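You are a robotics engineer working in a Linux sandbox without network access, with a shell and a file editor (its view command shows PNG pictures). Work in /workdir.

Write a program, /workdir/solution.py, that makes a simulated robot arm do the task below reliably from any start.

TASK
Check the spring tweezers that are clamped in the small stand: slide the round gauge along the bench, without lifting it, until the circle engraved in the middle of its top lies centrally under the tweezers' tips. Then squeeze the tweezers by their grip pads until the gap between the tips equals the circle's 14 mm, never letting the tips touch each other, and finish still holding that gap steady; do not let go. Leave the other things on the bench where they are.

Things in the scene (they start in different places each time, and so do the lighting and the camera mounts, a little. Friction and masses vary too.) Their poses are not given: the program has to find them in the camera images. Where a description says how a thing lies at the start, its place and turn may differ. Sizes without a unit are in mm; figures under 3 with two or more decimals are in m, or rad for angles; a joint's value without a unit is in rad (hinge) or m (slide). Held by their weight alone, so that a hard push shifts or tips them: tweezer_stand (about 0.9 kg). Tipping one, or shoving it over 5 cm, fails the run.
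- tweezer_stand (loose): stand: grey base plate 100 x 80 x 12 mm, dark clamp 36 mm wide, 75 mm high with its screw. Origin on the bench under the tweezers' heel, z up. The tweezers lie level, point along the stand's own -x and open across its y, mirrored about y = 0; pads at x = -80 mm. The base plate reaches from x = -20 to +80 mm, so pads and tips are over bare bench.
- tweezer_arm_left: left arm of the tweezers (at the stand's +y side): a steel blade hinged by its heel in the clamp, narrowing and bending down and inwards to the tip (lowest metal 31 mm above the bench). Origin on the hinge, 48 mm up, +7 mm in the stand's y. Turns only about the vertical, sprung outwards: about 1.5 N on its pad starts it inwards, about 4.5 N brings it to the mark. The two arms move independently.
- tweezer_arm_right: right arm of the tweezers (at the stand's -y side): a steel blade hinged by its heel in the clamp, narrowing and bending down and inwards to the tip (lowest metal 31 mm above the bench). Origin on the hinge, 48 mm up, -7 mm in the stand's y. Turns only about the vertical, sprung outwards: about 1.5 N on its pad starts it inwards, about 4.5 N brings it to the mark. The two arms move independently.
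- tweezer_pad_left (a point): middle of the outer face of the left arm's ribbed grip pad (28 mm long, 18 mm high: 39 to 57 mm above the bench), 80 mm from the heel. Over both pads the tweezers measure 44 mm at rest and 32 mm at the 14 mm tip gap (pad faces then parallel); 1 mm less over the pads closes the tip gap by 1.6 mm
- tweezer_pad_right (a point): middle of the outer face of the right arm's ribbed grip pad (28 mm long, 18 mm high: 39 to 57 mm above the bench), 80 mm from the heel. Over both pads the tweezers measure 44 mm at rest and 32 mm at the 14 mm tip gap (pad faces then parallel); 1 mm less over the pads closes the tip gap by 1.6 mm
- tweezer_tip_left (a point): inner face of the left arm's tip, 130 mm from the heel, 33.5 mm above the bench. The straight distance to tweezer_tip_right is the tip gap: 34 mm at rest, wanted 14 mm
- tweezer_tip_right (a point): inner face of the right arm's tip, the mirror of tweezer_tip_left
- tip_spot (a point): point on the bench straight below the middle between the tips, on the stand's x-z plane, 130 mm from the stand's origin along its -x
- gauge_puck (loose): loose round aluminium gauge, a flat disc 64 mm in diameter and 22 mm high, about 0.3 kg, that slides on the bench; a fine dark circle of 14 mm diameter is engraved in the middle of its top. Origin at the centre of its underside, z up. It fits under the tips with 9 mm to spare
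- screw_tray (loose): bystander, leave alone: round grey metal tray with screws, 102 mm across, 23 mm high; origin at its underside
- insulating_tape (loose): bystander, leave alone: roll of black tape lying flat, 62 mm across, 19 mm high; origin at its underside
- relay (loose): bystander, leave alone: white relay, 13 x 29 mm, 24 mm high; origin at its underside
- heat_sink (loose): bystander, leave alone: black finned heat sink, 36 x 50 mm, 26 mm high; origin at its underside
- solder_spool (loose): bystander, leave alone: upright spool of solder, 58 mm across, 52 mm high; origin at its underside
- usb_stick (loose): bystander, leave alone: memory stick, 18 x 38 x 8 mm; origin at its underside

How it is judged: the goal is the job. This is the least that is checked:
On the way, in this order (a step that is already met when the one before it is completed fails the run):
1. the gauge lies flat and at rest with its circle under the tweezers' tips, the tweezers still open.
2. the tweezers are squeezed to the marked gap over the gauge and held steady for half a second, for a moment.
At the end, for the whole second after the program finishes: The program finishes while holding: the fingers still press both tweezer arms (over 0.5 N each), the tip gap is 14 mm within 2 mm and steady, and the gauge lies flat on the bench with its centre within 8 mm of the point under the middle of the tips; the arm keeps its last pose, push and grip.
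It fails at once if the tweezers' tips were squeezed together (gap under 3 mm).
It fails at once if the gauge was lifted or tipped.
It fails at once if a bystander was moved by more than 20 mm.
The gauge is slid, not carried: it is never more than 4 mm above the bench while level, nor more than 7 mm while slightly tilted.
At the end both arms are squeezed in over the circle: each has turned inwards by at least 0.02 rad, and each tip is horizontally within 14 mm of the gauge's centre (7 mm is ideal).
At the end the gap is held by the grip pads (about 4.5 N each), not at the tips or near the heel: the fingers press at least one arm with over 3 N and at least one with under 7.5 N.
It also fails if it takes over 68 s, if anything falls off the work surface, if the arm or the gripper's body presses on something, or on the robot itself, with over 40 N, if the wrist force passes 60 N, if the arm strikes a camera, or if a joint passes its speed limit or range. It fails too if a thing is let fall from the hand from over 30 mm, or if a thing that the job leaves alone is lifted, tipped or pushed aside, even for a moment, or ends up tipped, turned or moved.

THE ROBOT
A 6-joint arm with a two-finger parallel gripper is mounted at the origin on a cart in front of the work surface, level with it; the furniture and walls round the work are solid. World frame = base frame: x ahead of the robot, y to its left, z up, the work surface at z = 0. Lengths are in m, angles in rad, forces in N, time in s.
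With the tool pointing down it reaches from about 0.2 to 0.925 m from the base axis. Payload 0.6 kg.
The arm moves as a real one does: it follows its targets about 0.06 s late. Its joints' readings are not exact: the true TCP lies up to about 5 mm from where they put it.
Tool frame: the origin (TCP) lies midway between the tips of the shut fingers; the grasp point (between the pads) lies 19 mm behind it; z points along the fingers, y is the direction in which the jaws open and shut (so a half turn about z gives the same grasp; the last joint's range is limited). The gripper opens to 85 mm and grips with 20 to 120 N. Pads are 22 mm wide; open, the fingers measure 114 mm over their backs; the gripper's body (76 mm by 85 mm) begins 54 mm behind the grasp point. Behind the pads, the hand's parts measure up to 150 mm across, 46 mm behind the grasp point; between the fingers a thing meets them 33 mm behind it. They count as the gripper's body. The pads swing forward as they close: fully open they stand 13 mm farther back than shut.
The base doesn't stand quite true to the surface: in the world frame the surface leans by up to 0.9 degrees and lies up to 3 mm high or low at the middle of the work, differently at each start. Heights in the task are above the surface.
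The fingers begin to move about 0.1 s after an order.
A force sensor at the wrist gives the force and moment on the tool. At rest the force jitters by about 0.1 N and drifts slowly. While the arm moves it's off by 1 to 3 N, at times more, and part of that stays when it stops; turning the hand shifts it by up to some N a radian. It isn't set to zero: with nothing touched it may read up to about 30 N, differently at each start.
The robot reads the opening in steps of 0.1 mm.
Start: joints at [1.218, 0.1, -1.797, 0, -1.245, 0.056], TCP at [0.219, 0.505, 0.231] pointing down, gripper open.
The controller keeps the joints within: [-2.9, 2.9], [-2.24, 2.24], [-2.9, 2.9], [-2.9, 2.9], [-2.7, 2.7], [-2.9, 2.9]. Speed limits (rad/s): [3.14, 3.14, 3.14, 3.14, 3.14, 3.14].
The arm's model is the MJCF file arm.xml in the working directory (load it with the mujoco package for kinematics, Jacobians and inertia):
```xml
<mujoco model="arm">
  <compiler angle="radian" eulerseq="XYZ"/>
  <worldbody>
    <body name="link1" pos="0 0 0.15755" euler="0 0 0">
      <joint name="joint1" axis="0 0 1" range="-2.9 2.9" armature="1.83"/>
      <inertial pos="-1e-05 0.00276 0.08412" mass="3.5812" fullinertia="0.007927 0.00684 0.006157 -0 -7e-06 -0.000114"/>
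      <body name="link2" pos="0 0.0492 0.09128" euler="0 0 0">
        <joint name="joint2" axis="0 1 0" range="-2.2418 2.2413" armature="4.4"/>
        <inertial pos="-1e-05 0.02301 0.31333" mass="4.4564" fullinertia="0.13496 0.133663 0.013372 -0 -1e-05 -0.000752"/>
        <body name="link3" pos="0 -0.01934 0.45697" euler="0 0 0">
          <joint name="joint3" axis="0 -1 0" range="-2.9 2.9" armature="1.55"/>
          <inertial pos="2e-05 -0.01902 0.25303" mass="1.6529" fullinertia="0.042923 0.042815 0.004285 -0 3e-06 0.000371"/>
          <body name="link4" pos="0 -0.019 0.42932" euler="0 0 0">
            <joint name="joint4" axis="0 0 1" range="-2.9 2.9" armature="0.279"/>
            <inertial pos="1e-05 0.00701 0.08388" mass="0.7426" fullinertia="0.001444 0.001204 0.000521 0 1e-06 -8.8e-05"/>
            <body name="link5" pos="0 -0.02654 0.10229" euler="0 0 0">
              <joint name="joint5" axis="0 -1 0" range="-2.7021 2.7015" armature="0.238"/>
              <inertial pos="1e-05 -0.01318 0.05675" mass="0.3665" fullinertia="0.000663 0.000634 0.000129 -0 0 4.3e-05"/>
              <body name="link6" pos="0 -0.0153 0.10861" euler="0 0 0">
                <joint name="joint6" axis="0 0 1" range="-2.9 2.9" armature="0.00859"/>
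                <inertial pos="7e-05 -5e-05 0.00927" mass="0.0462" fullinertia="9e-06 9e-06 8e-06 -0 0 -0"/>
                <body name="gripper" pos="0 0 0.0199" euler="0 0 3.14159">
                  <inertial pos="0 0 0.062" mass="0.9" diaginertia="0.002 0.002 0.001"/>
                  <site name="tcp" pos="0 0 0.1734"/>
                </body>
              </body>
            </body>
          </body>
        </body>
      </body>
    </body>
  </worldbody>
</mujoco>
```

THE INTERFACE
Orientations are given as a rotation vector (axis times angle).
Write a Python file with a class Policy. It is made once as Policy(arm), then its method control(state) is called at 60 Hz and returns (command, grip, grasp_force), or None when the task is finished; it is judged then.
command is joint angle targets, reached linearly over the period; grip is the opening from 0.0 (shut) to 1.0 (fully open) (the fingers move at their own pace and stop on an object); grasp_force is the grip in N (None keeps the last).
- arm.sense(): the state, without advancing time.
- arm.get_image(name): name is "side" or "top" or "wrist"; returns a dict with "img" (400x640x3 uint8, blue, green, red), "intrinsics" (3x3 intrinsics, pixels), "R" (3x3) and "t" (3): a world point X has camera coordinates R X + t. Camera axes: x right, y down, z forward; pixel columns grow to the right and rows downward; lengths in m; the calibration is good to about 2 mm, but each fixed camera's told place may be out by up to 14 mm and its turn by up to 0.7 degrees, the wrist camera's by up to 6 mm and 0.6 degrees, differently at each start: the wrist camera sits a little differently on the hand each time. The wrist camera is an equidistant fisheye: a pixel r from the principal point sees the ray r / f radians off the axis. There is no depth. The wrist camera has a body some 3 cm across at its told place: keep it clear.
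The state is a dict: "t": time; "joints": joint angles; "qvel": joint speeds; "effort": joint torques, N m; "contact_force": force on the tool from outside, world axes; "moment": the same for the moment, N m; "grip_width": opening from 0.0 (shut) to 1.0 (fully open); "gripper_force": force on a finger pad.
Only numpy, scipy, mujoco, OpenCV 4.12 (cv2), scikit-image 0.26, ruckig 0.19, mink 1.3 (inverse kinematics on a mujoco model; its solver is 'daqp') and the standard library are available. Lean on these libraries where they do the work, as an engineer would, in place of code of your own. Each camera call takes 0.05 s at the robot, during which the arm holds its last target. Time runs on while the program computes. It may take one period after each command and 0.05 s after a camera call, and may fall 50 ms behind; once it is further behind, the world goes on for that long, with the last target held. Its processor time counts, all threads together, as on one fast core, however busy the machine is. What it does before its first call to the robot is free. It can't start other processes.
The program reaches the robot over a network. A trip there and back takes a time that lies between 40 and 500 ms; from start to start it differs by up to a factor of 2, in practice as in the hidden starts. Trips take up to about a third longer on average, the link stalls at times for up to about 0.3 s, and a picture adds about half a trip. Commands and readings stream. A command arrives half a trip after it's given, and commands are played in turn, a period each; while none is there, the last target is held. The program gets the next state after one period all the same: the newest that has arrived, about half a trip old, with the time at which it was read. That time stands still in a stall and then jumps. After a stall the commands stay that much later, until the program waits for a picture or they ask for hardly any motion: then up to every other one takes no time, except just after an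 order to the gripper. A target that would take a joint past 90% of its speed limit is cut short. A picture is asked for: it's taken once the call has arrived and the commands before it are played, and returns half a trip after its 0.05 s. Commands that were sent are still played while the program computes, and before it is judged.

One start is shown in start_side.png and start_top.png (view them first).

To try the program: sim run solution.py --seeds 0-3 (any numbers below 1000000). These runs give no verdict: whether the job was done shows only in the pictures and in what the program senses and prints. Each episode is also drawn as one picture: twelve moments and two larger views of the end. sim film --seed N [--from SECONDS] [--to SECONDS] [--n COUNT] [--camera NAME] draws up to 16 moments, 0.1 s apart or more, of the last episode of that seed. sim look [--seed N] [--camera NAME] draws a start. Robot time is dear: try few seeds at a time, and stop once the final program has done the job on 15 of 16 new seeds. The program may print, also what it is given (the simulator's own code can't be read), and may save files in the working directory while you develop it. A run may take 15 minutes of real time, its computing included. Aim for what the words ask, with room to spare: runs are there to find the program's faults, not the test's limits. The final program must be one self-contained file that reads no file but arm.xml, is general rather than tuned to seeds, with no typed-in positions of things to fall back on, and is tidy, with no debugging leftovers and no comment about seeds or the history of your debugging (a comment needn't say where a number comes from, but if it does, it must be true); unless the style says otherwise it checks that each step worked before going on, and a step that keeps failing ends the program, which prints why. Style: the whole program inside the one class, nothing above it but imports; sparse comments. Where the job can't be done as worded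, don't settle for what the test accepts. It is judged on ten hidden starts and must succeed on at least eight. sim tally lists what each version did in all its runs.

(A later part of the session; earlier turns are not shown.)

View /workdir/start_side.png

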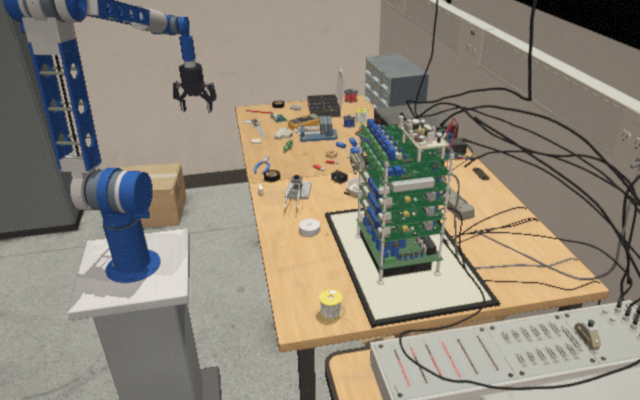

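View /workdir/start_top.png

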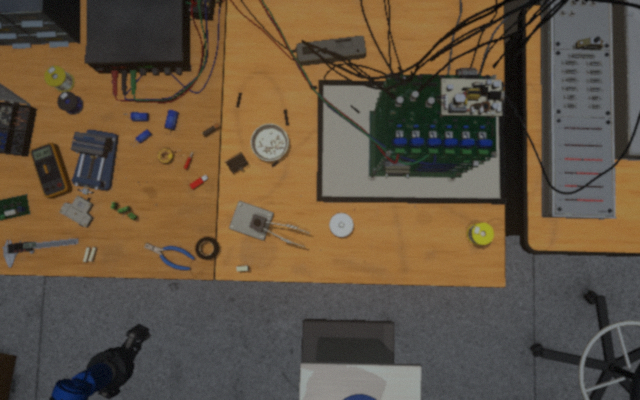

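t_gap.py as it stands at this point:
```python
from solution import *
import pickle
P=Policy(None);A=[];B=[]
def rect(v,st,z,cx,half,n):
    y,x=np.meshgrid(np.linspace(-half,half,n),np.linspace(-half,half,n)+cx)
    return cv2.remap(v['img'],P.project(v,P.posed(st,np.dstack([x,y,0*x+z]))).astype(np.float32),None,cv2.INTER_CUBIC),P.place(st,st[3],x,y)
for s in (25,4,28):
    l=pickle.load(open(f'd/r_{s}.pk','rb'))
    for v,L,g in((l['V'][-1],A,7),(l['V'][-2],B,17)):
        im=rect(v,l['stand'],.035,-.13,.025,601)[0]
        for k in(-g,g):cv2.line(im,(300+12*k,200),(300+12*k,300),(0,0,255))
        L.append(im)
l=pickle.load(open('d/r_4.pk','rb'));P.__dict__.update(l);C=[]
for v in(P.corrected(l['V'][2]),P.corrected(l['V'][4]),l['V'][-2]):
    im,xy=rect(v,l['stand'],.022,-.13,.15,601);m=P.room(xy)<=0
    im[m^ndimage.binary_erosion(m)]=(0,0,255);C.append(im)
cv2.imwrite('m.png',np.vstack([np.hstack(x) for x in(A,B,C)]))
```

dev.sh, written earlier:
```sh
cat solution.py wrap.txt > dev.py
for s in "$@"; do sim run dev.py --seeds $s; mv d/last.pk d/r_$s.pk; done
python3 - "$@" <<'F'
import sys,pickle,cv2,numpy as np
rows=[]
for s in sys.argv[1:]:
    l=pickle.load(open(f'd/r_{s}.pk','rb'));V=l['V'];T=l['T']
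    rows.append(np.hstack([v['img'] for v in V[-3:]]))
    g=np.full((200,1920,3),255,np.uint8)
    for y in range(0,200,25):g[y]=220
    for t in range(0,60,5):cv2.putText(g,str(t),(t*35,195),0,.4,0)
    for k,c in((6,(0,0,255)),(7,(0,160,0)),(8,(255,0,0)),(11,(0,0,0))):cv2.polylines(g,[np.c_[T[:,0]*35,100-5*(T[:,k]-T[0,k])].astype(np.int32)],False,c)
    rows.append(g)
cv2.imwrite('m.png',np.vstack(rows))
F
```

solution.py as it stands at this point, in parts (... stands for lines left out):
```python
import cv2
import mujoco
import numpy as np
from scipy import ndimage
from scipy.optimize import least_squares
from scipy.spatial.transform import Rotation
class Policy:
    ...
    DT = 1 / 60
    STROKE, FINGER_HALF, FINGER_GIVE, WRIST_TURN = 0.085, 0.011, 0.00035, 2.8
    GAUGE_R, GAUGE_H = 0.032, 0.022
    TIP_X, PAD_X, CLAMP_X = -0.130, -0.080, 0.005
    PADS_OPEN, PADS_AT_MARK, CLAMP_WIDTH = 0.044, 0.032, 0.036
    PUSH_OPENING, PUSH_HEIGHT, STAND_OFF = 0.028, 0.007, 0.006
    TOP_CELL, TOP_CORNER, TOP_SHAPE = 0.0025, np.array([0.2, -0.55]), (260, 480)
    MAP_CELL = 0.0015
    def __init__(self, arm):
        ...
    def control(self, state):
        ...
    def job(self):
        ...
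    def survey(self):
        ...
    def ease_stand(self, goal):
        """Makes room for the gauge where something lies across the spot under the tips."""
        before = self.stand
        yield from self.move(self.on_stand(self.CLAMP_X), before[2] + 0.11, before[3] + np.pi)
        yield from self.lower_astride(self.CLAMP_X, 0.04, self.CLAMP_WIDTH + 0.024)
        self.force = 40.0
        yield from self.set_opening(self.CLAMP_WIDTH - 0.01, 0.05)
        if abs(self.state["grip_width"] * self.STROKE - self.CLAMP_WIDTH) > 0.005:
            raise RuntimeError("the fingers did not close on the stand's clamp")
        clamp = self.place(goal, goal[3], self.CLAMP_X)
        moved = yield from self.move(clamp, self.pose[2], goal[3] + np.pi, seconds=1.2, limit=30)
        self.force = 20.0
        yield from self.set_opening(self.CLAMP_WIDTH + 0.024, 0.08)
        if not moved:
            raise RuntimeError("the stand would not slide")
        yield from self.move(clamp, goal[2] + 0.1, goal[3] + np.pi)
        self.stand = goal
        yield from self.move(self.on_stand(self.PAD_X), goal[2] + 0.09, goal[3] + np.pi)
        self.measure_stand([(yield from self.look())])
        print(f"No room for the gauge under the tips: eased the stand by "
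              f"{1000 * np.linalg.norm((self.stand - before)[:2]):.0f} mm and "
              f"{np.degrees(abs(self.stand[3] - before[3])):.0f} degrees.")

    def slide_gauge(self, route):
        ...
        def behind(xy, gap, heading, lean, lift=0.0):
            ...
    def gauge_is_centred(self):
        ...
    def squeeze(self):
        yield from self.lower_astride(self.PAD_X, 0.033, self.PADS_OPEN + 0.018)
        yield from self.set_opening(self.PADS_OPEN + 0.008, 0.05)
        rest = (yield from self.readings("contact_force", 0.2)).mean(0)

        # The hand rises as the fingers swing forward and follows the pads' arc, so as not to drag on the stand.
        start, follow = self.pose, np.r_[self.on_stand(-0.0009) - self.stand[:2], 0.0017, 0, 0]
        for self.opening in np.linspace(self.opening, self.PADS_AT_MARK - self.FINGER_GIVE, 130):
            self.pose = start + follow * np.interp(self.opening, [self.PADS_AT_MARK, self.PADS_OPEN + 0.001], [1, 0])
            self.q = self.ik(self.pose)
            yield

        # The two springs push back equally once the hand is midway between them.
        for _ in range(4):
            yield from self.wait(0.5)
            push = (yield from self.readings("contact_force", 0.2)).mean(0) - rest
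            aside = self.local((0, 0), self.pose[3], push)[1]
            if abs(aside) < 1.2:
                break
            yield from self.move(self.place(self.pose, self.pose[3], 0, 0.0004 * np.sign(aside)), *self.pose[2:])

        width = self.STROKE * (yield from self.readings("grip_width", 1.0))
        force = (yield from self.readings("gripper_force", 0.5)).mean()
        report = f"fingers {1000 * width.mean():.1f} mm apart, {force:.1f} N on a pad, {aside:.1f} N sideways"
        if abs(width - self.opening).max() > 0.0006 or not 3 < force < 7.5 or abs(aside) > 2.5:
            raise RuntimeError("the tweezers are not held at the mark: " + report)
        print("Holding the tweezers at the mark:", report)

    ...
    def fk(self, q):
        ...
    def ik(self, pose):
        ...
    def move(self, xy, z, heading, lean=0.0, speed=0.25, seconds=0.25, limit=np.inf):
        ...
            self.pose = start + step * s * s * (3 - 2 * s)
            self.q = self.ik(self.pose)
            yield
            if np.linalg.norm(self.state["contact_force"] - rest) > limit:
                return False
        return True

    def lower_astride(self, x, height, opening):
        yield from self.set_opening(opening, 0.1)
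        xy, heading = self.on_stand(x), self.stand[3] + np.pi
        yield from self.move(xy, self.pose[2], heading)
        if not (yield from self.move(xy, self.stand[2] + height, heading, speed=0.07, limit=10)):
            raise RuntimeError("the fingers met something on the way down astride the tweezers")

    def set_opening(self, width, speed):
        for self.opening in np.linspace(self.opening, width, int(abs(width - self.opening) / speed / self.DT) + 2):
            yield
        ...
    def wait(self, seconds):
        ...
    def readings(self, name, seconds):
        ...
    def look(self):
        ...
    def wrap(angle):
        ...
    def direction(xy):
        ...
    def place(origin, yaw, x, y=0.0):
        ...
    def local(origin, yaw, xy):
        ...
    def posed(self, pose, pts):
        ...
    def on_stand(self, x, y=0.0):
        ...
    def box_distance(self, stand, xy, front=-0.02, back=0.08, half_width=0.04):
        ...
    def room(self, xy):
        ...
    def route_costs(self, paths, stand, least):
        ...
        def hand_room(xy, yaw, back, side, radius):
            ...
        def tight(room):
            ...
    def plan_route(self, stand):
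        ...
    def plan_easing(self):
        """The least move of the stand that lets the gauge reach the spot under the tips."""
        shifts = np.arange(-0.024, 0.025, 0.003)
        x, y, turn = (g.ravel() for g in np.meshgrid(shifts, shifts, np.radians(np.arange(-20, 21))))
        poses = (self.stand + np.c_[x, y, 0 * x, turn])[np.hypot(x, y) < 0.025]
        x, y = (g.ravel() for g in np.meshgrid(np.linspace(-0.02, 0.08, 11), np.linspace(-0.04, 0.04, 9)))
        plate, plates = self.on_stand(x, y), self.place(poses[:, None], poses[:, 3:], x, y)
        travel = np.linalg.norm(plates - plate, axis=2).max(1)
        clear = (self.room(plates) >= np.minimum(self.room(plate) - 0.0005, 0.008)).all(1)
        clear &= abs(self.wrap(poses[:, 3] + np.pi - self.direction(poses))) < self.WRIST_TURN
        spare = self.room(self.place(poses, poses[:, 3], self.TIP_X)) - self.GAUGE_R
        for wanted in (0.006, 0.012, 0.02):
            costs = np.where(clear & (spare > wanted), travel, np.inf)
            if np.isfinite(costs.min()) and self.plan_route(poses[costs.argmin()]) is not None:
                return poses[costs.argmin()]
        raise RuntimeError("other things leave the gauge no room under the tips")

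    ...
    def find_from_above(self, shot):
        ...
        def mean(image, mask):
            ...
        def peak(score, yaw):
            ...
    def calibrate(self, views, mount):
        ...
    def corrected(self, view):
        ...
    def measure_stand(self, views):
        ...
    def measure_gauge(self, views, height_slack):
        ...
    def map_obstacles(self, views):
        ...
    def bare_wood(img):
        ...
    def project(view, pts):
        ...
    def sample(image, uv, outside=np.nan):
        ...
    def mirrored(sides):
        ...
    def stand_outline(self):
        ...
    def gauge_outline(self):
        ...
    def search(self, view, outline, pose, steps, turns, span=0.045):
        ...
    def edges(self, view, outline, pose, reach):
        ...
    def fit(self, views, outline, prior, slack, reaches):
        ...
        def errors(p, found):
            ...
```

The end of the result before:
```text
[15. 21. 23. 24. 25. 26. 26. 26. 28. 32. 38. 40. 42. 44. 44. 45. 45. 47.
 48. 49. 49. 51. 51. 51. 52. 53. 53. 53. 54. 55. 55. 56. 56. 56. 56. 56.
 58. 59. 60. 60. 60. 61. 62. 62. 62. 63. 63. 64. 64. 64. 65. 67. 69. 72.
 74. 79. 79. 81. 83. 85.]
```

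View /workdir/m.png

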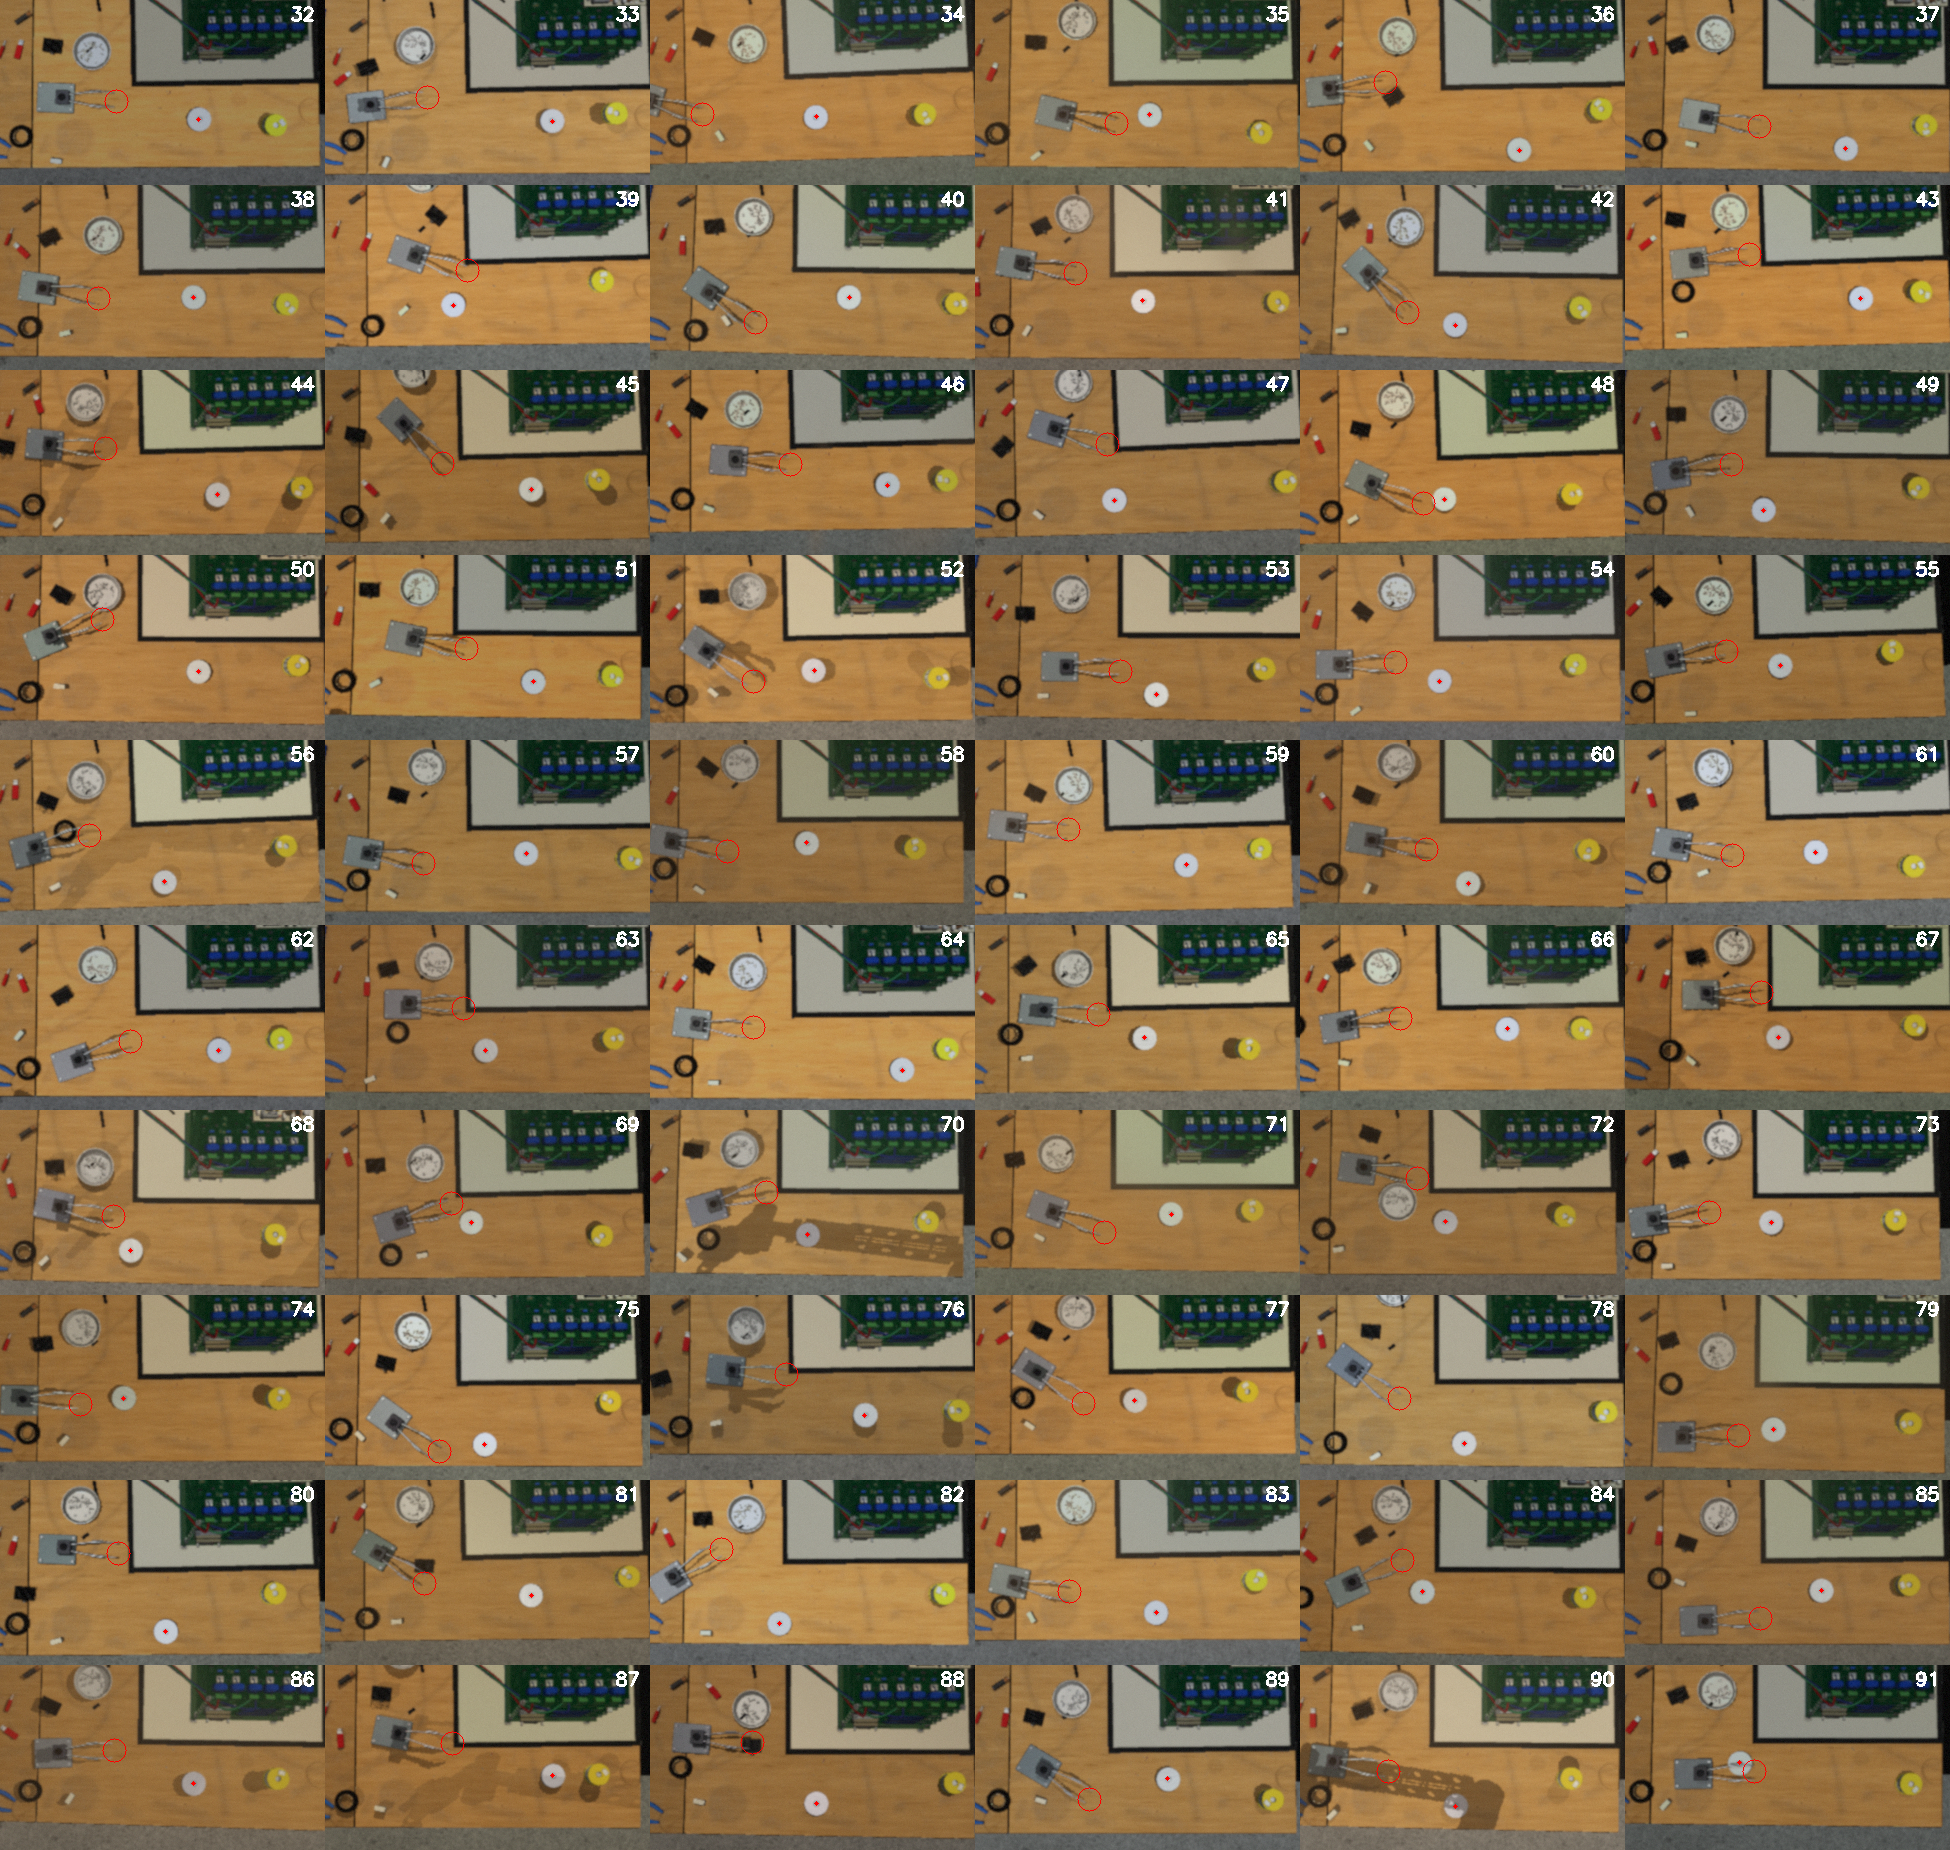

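```bash
cd /workdir; python3 - <<'E'
s=open('solution.py').read()
def rep(a,b):
    global s
    assert s.count(a)==1,a
    s=s.replace(a,b)
rep('''        yield from self.move(self.on_stand(self.CLAMP_X), before[2] + 0.11, before[3] + np.pi)
        yield from self.lower_astride(self.CLAMP_X, 0.04, self.CLAMP_WIDTH + 0.024)
''','''        turn = min(self.grasp_turn(before, self.CLAMP_X), self.grasp_turn(goal, self.CLAMP_X))
        yield from self.lower_astride(self.CLAMP_X, 0.04, turn, self.CLAMP_WIDTH + 0.024)
''')
rep("self.pose[2], goal[3] + np.pi, seconds","self.pose[2], goal[3] + turn, seconds")
rep("goal[2] + 0.1, goal[3] + np.pi)","goal[2] + 0.1, goal[3] + turn)")
rep("        yield from self.lower_astride(self.PAD_X, 0.033, self.PADS_OPEN + 0.018)\n","""        turn = self.grasp_turn(self.stand, self.PAD_X)
        yield from self.lower_astride(self.PAD_X, 0.033, turn, self.PADS_OPEN + 0.018)
""")
rep('''    def lower_astride(self, x, height, opening):
        yield from self.set_opening(opening, 0.1)
        xy, heading = self.on_stand(x), self.stand[3] + np.pi
        yield from self.move(xy, self.pose[2], heading)
''','''    def grasp_turn(self, stand, x):
        """The hand's heading on the stand: camera over the tips if the wrist turns that far."""
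        bearing = self.direction(self.place(stand, stand[3], x))
        return np.pi if abs(self.wrap(stand[3] + np.pi - bearing)) < self.WRIST_TURN - 0.01 else 0.0

    def lower_astride(self, x, height, turn, opening):
        self.opening = opening
        xy, heading = self.on_stand(x), self.stand[3] + turn
        yield from self.move(xy, self.pose[2], heading)
''')
rep("        clear &= abs(self.wrap(poses[:, 3] + np.pi - self.direction(poses))) < self.WRIST_TURN\n","")
open('solution.py','w').write(s)
E
rm m.png; bash dev.sh 42 39 88
```

View /workdir/m.png

```text
seed 42: ran (31.74 s, 1.15 s of it while the program computed)
  peaks (forces smoothed over 0.04 s; joint_speed as a share of its limit): {'wrist_N': 3.6, 'joint_speed': 0.59}
  printed:
    11.4 32 [-0.6 -1.5  0.2 -3.1] [ 0.4 -0.5  0.2 -3.1] 1.0
    11.4 128 [574.6 286.8   5.7 830. ] [ 1.3 -1.3  5.7 -7.8] 0.79
    11.4 67 [449.1  62.3   4.3  -0. ] [-1.9 -2.2  4.3 -0. ] 1.0
    route [486.9 190.8]
    18.1 67 [485.  182.7   4.8  -0. ] [ 0.4 -0.4 -0.5 -0. ] 0.87
    19.2 67 [487.4 190.8   4.9  -0. ] [ 0.5 -0.3 -0.4 -0. ] 0.88
    23.3 128 [574.6 286.4   6.1 829. ] [-0.  -0.3  0.5 -1. ] 0.56
    23.3 67 [486.6 190.4   5.3  -0. ] [-0.8 -0.4  0.4  0. ] 0.96
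    The gauge lies 0.3 mm from the spot under the tips.
    Holding the tweezers at the mark: fingers 31.7 mm apart, 4.4 N on a pad, 0.0 N sideways
seed 42 drawn, picture: /workdir/pics/film_15_42.png
1 run
seed 39: ran (41.92 s, 0.82 s of it while the program computed)
  peaks (forces smoothed over 0.04 s; joint_speed as a share of its limit): {'wrist_N': 4.89, 'joint_speed': 0.56}
  printed:
    14.1 32 [ 2.4  3.5  0.5 -1.3] [ 2.4 -0.5  0.5 -1.3] 1.0
    14.1 128 [ 599.4  248.7    4.2 1218.7] [  1.3  -0.1   4.2 -11.7] 0.75
    14.1 67 [470.3 156.8   2.7   0. ] [-3.2 -1.2  2.7  0. ] 1.0
    route None
    route [541.1 134. ]
    25.1 128 [ 596.9  250.7    5.3 1132.7] [ 0.5 -1.   1.1  1.2] 0.74
    No room for the gauge under the tips: eased the stand by 3 mm and 5 degrees.
    route [541.8 133. ]
    29.6 67 [533.  136.6   2.6   0. ] [-1.1  1.  -1.6 -0. ] 0.9
    30.8 67 [541.8 133.6   2.7   0. ] [-1.3  1.1 -1.5 -0. ] 0.88
    33.5 128 [ 597.2  252.     3.8 1133.9] [ 0.3  1.2 -1.4  1.2] 0.52
    33.5 67 [542.2 133.5   2.9   0. ] [ 0.4 -0.1  0.2  0. ] 0.96
    The gauge lies 0.7 mm from the spot under the tips.
    Holding the tweezers at the mark: fingers 31.7 mm apart, 4.4 N on a pad, -0.3 N sideways
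seed 39 drawn, picture: /workdir/pics/film_16_39.png
1 run
seed 88: ran (12.52 s, 0.97 s of it while the program computed)
  peaks (forces smoothed over 0.04 s; joint_speed as a share of its limit): {'wrist_N': 1.48, 'joint_speed': 0.44}
  printed:
    10.8 32 [ 2.4  1.  -1.2  5.8] [ 1.4  0.  -1.2  5.8] 1.0
    10.8 128 [ 615.1  347.8    4.3 1510.4] [-0.  -1.7  4.3 -8.1] 0.72
    10.8 67 [447.   41.3   1.1  -0. ] [-0.5 -0.2  1.1 -0. ] 1.0
    route None
    Stopped: other things leave the gauge no room under the tips
seed 88 drawn, picture: /workdir/pics/film_17_88.png
1 run
```

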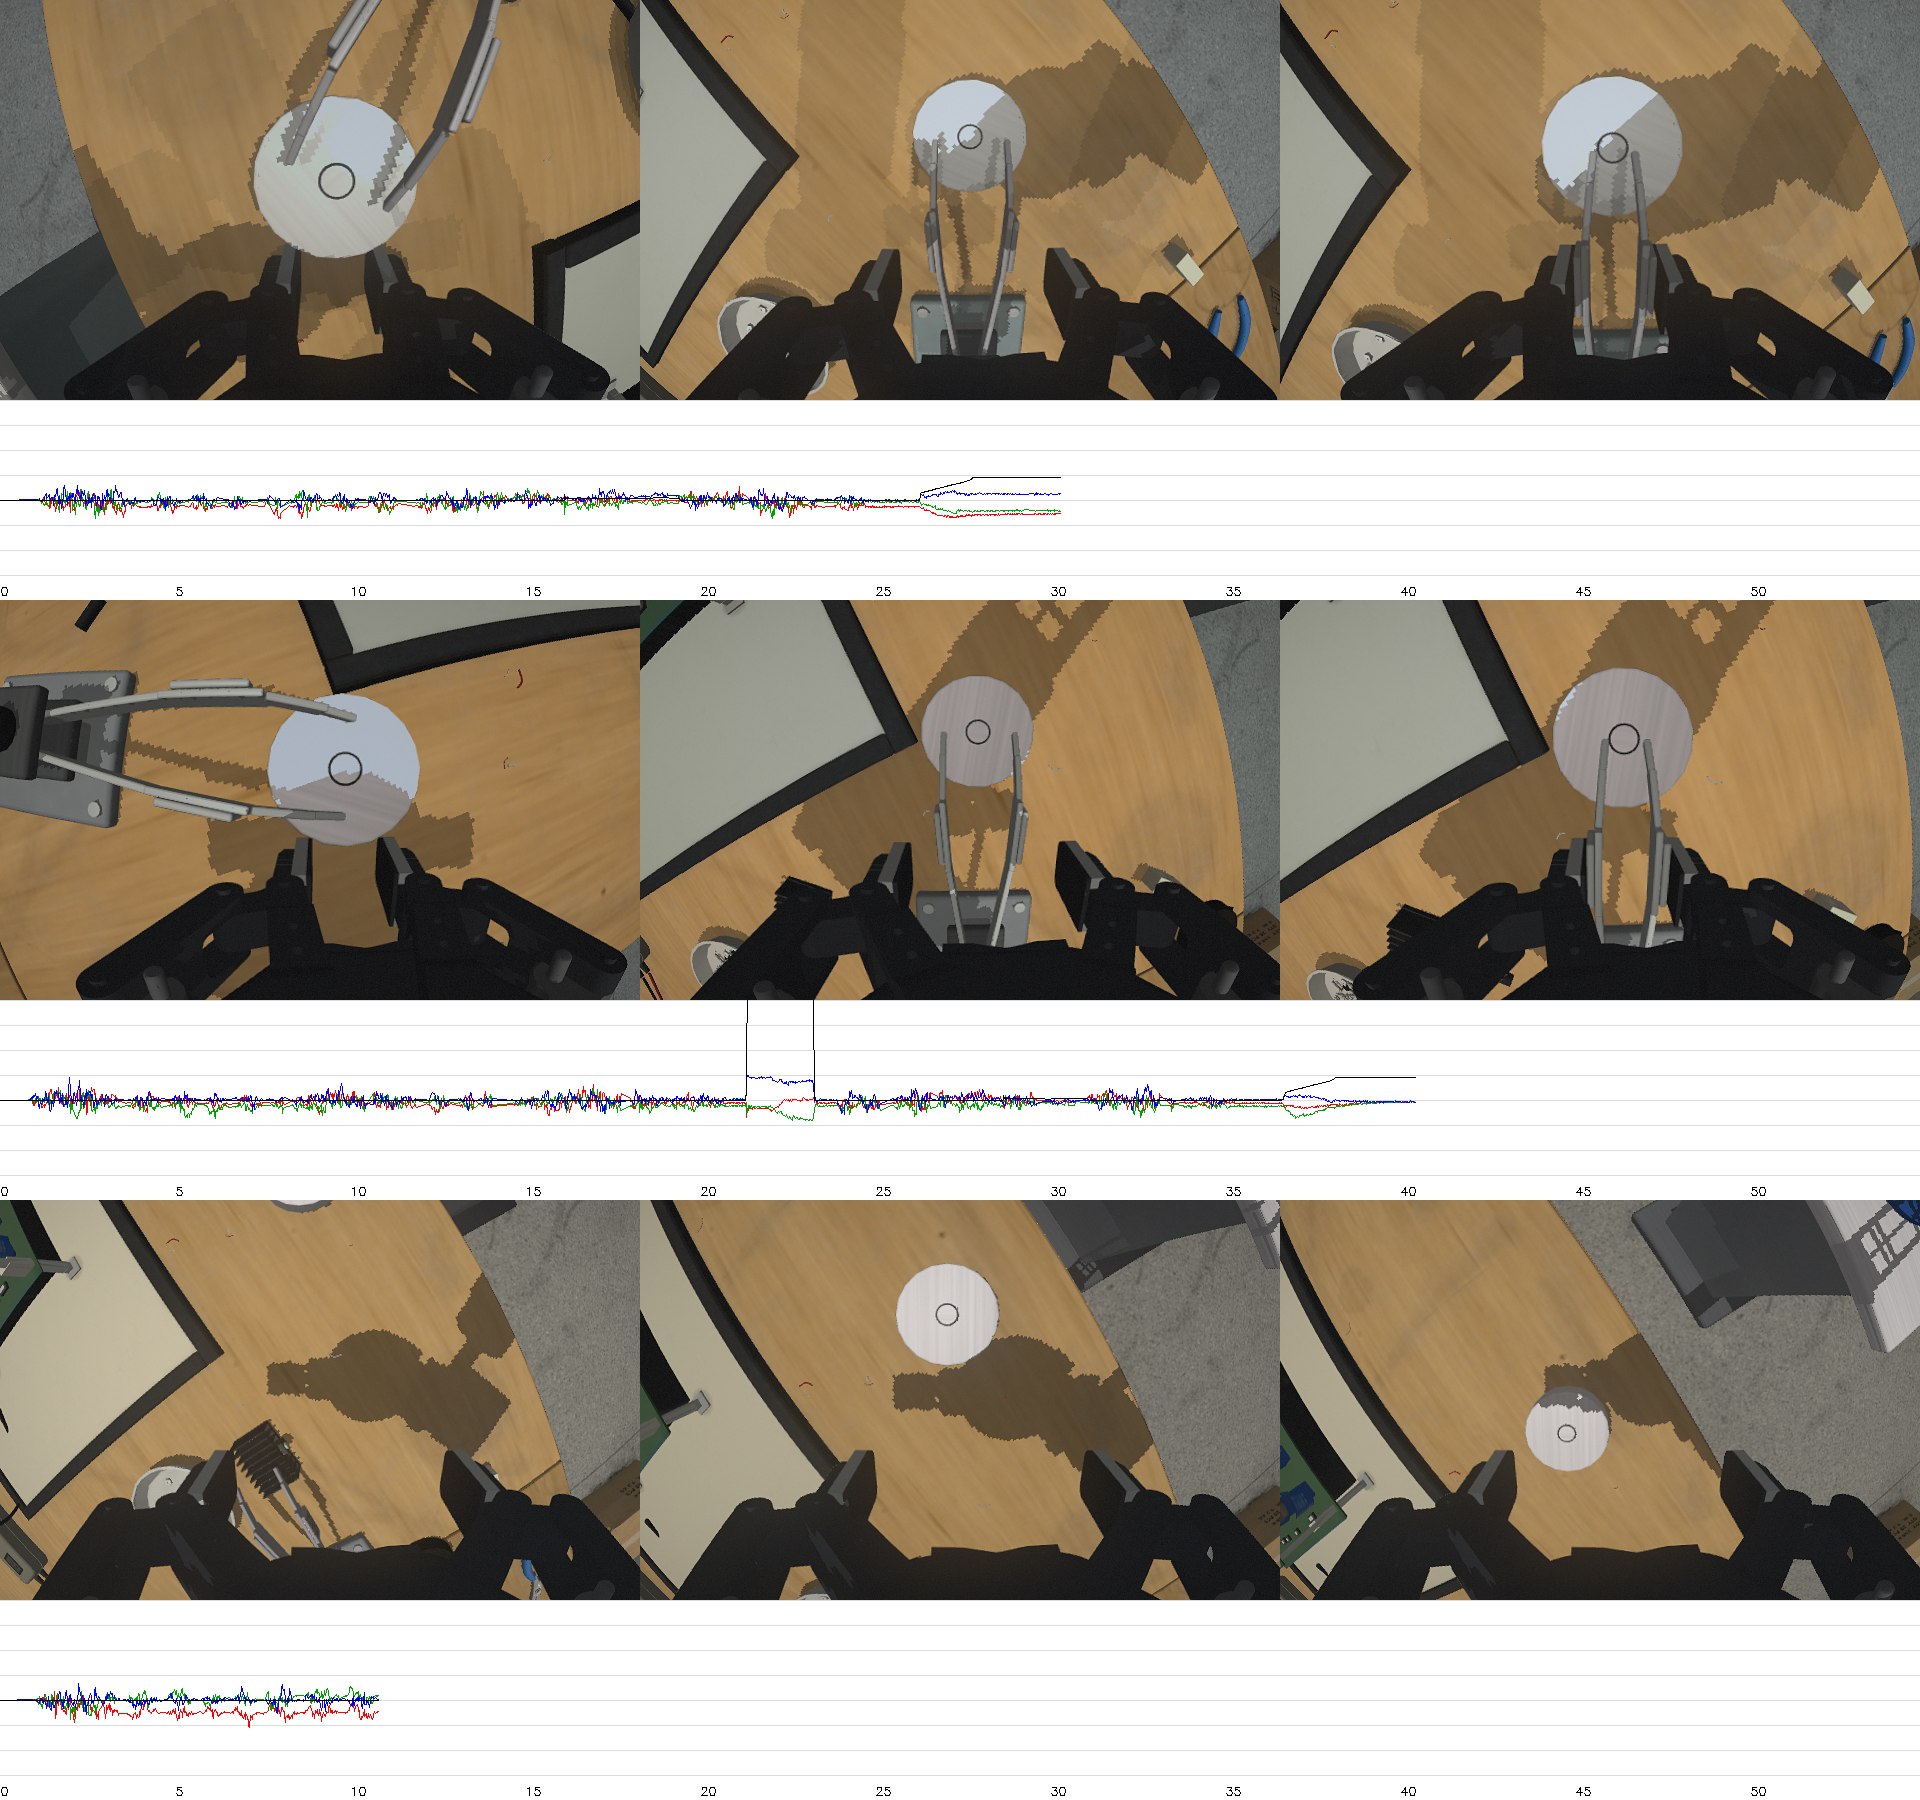

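```bash
cd /workdir; cp wrap.txt wrap0.txt; printf '    def grasp_turn(s,*a): return 0.0\n' >> wrap.txt; rm m.png; bash dev.sh 63; cp wrap0.txt wrap.txt; cp m.png m2.png; sed -i 's/(25,4,28)/(42,39,63)/; s/in(A,B,C)/in(A,)/' t_gap.py; python3 t_gap.py
```

View /workdir/m.png

View /workdir/pics/film_18_63.png

```text
seed 63: ran (45.33 s, 0.77 s of it while the program computed)
  peaks (forces smoothed over 0.04 s; joint_speed as a share of its limit): {'wrist_N': 4.35, 'joint_speed': 0.62}
  printed:
    10.7 32 [-1.  -2.2  1.7 -2.6] [-1.  -0.2  1.7 -2.6] 1.0
    10.7 128 [ 600.3  264.1    4.4 1559.7] [-1.2 -0.9  4.4 15. ] 0.79
    10.7 67 [473.5  69.2   5.   -0. ] [-3.  -2.3  5.  -0. ] 1.0
    route None
    route [530.7 134.4 553.6 153.6]
    22.7 128 [ 597.6  276.3    4.5 1227. ] [ 0.3  0.2  0.1 -1. ] 0.77
    No room for the gauge under the tips: eased the stand by 12 mm and 19 degrees.
    route [530.8 134.5 553.8 153.9]
    28.2 67 [530.4 134.5   4.8  -0. ] [-0.4 -0.   0.   0. ] 0.91
    29.8 67 [548.  148.9   4.8  -0. ] [0.4 0.1 0.1 0. ] 0.88
    30.8 67 [553.2 153.2   4.7  -0. ] [-0.4 -0.5  0.  -0. ] 0.84
    31.4 67 [553.7 153.8   4.7  -0. ] [-0.5 -0.5  0.1 -0. ] 0.87
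    34.9 128 [ 597.2  275.1    5.6 1227.9] [-0.4 -1.2  1.1  0.9] 0.56
    34.9 67 [552.9 153.2   5.1  -0. ] [-0.8 -0.6  0.3 -0. ] 0.96
    The gauge lies 0.7 mm from the spot under the tips.
    Holding the tweezers at the mark: fingers 31.7 mm apart, 4.3 N on a pad, -0.4 N sideways
seed 63 drawn, picture: /workdir/pics/film_18_63.png
1 run
```

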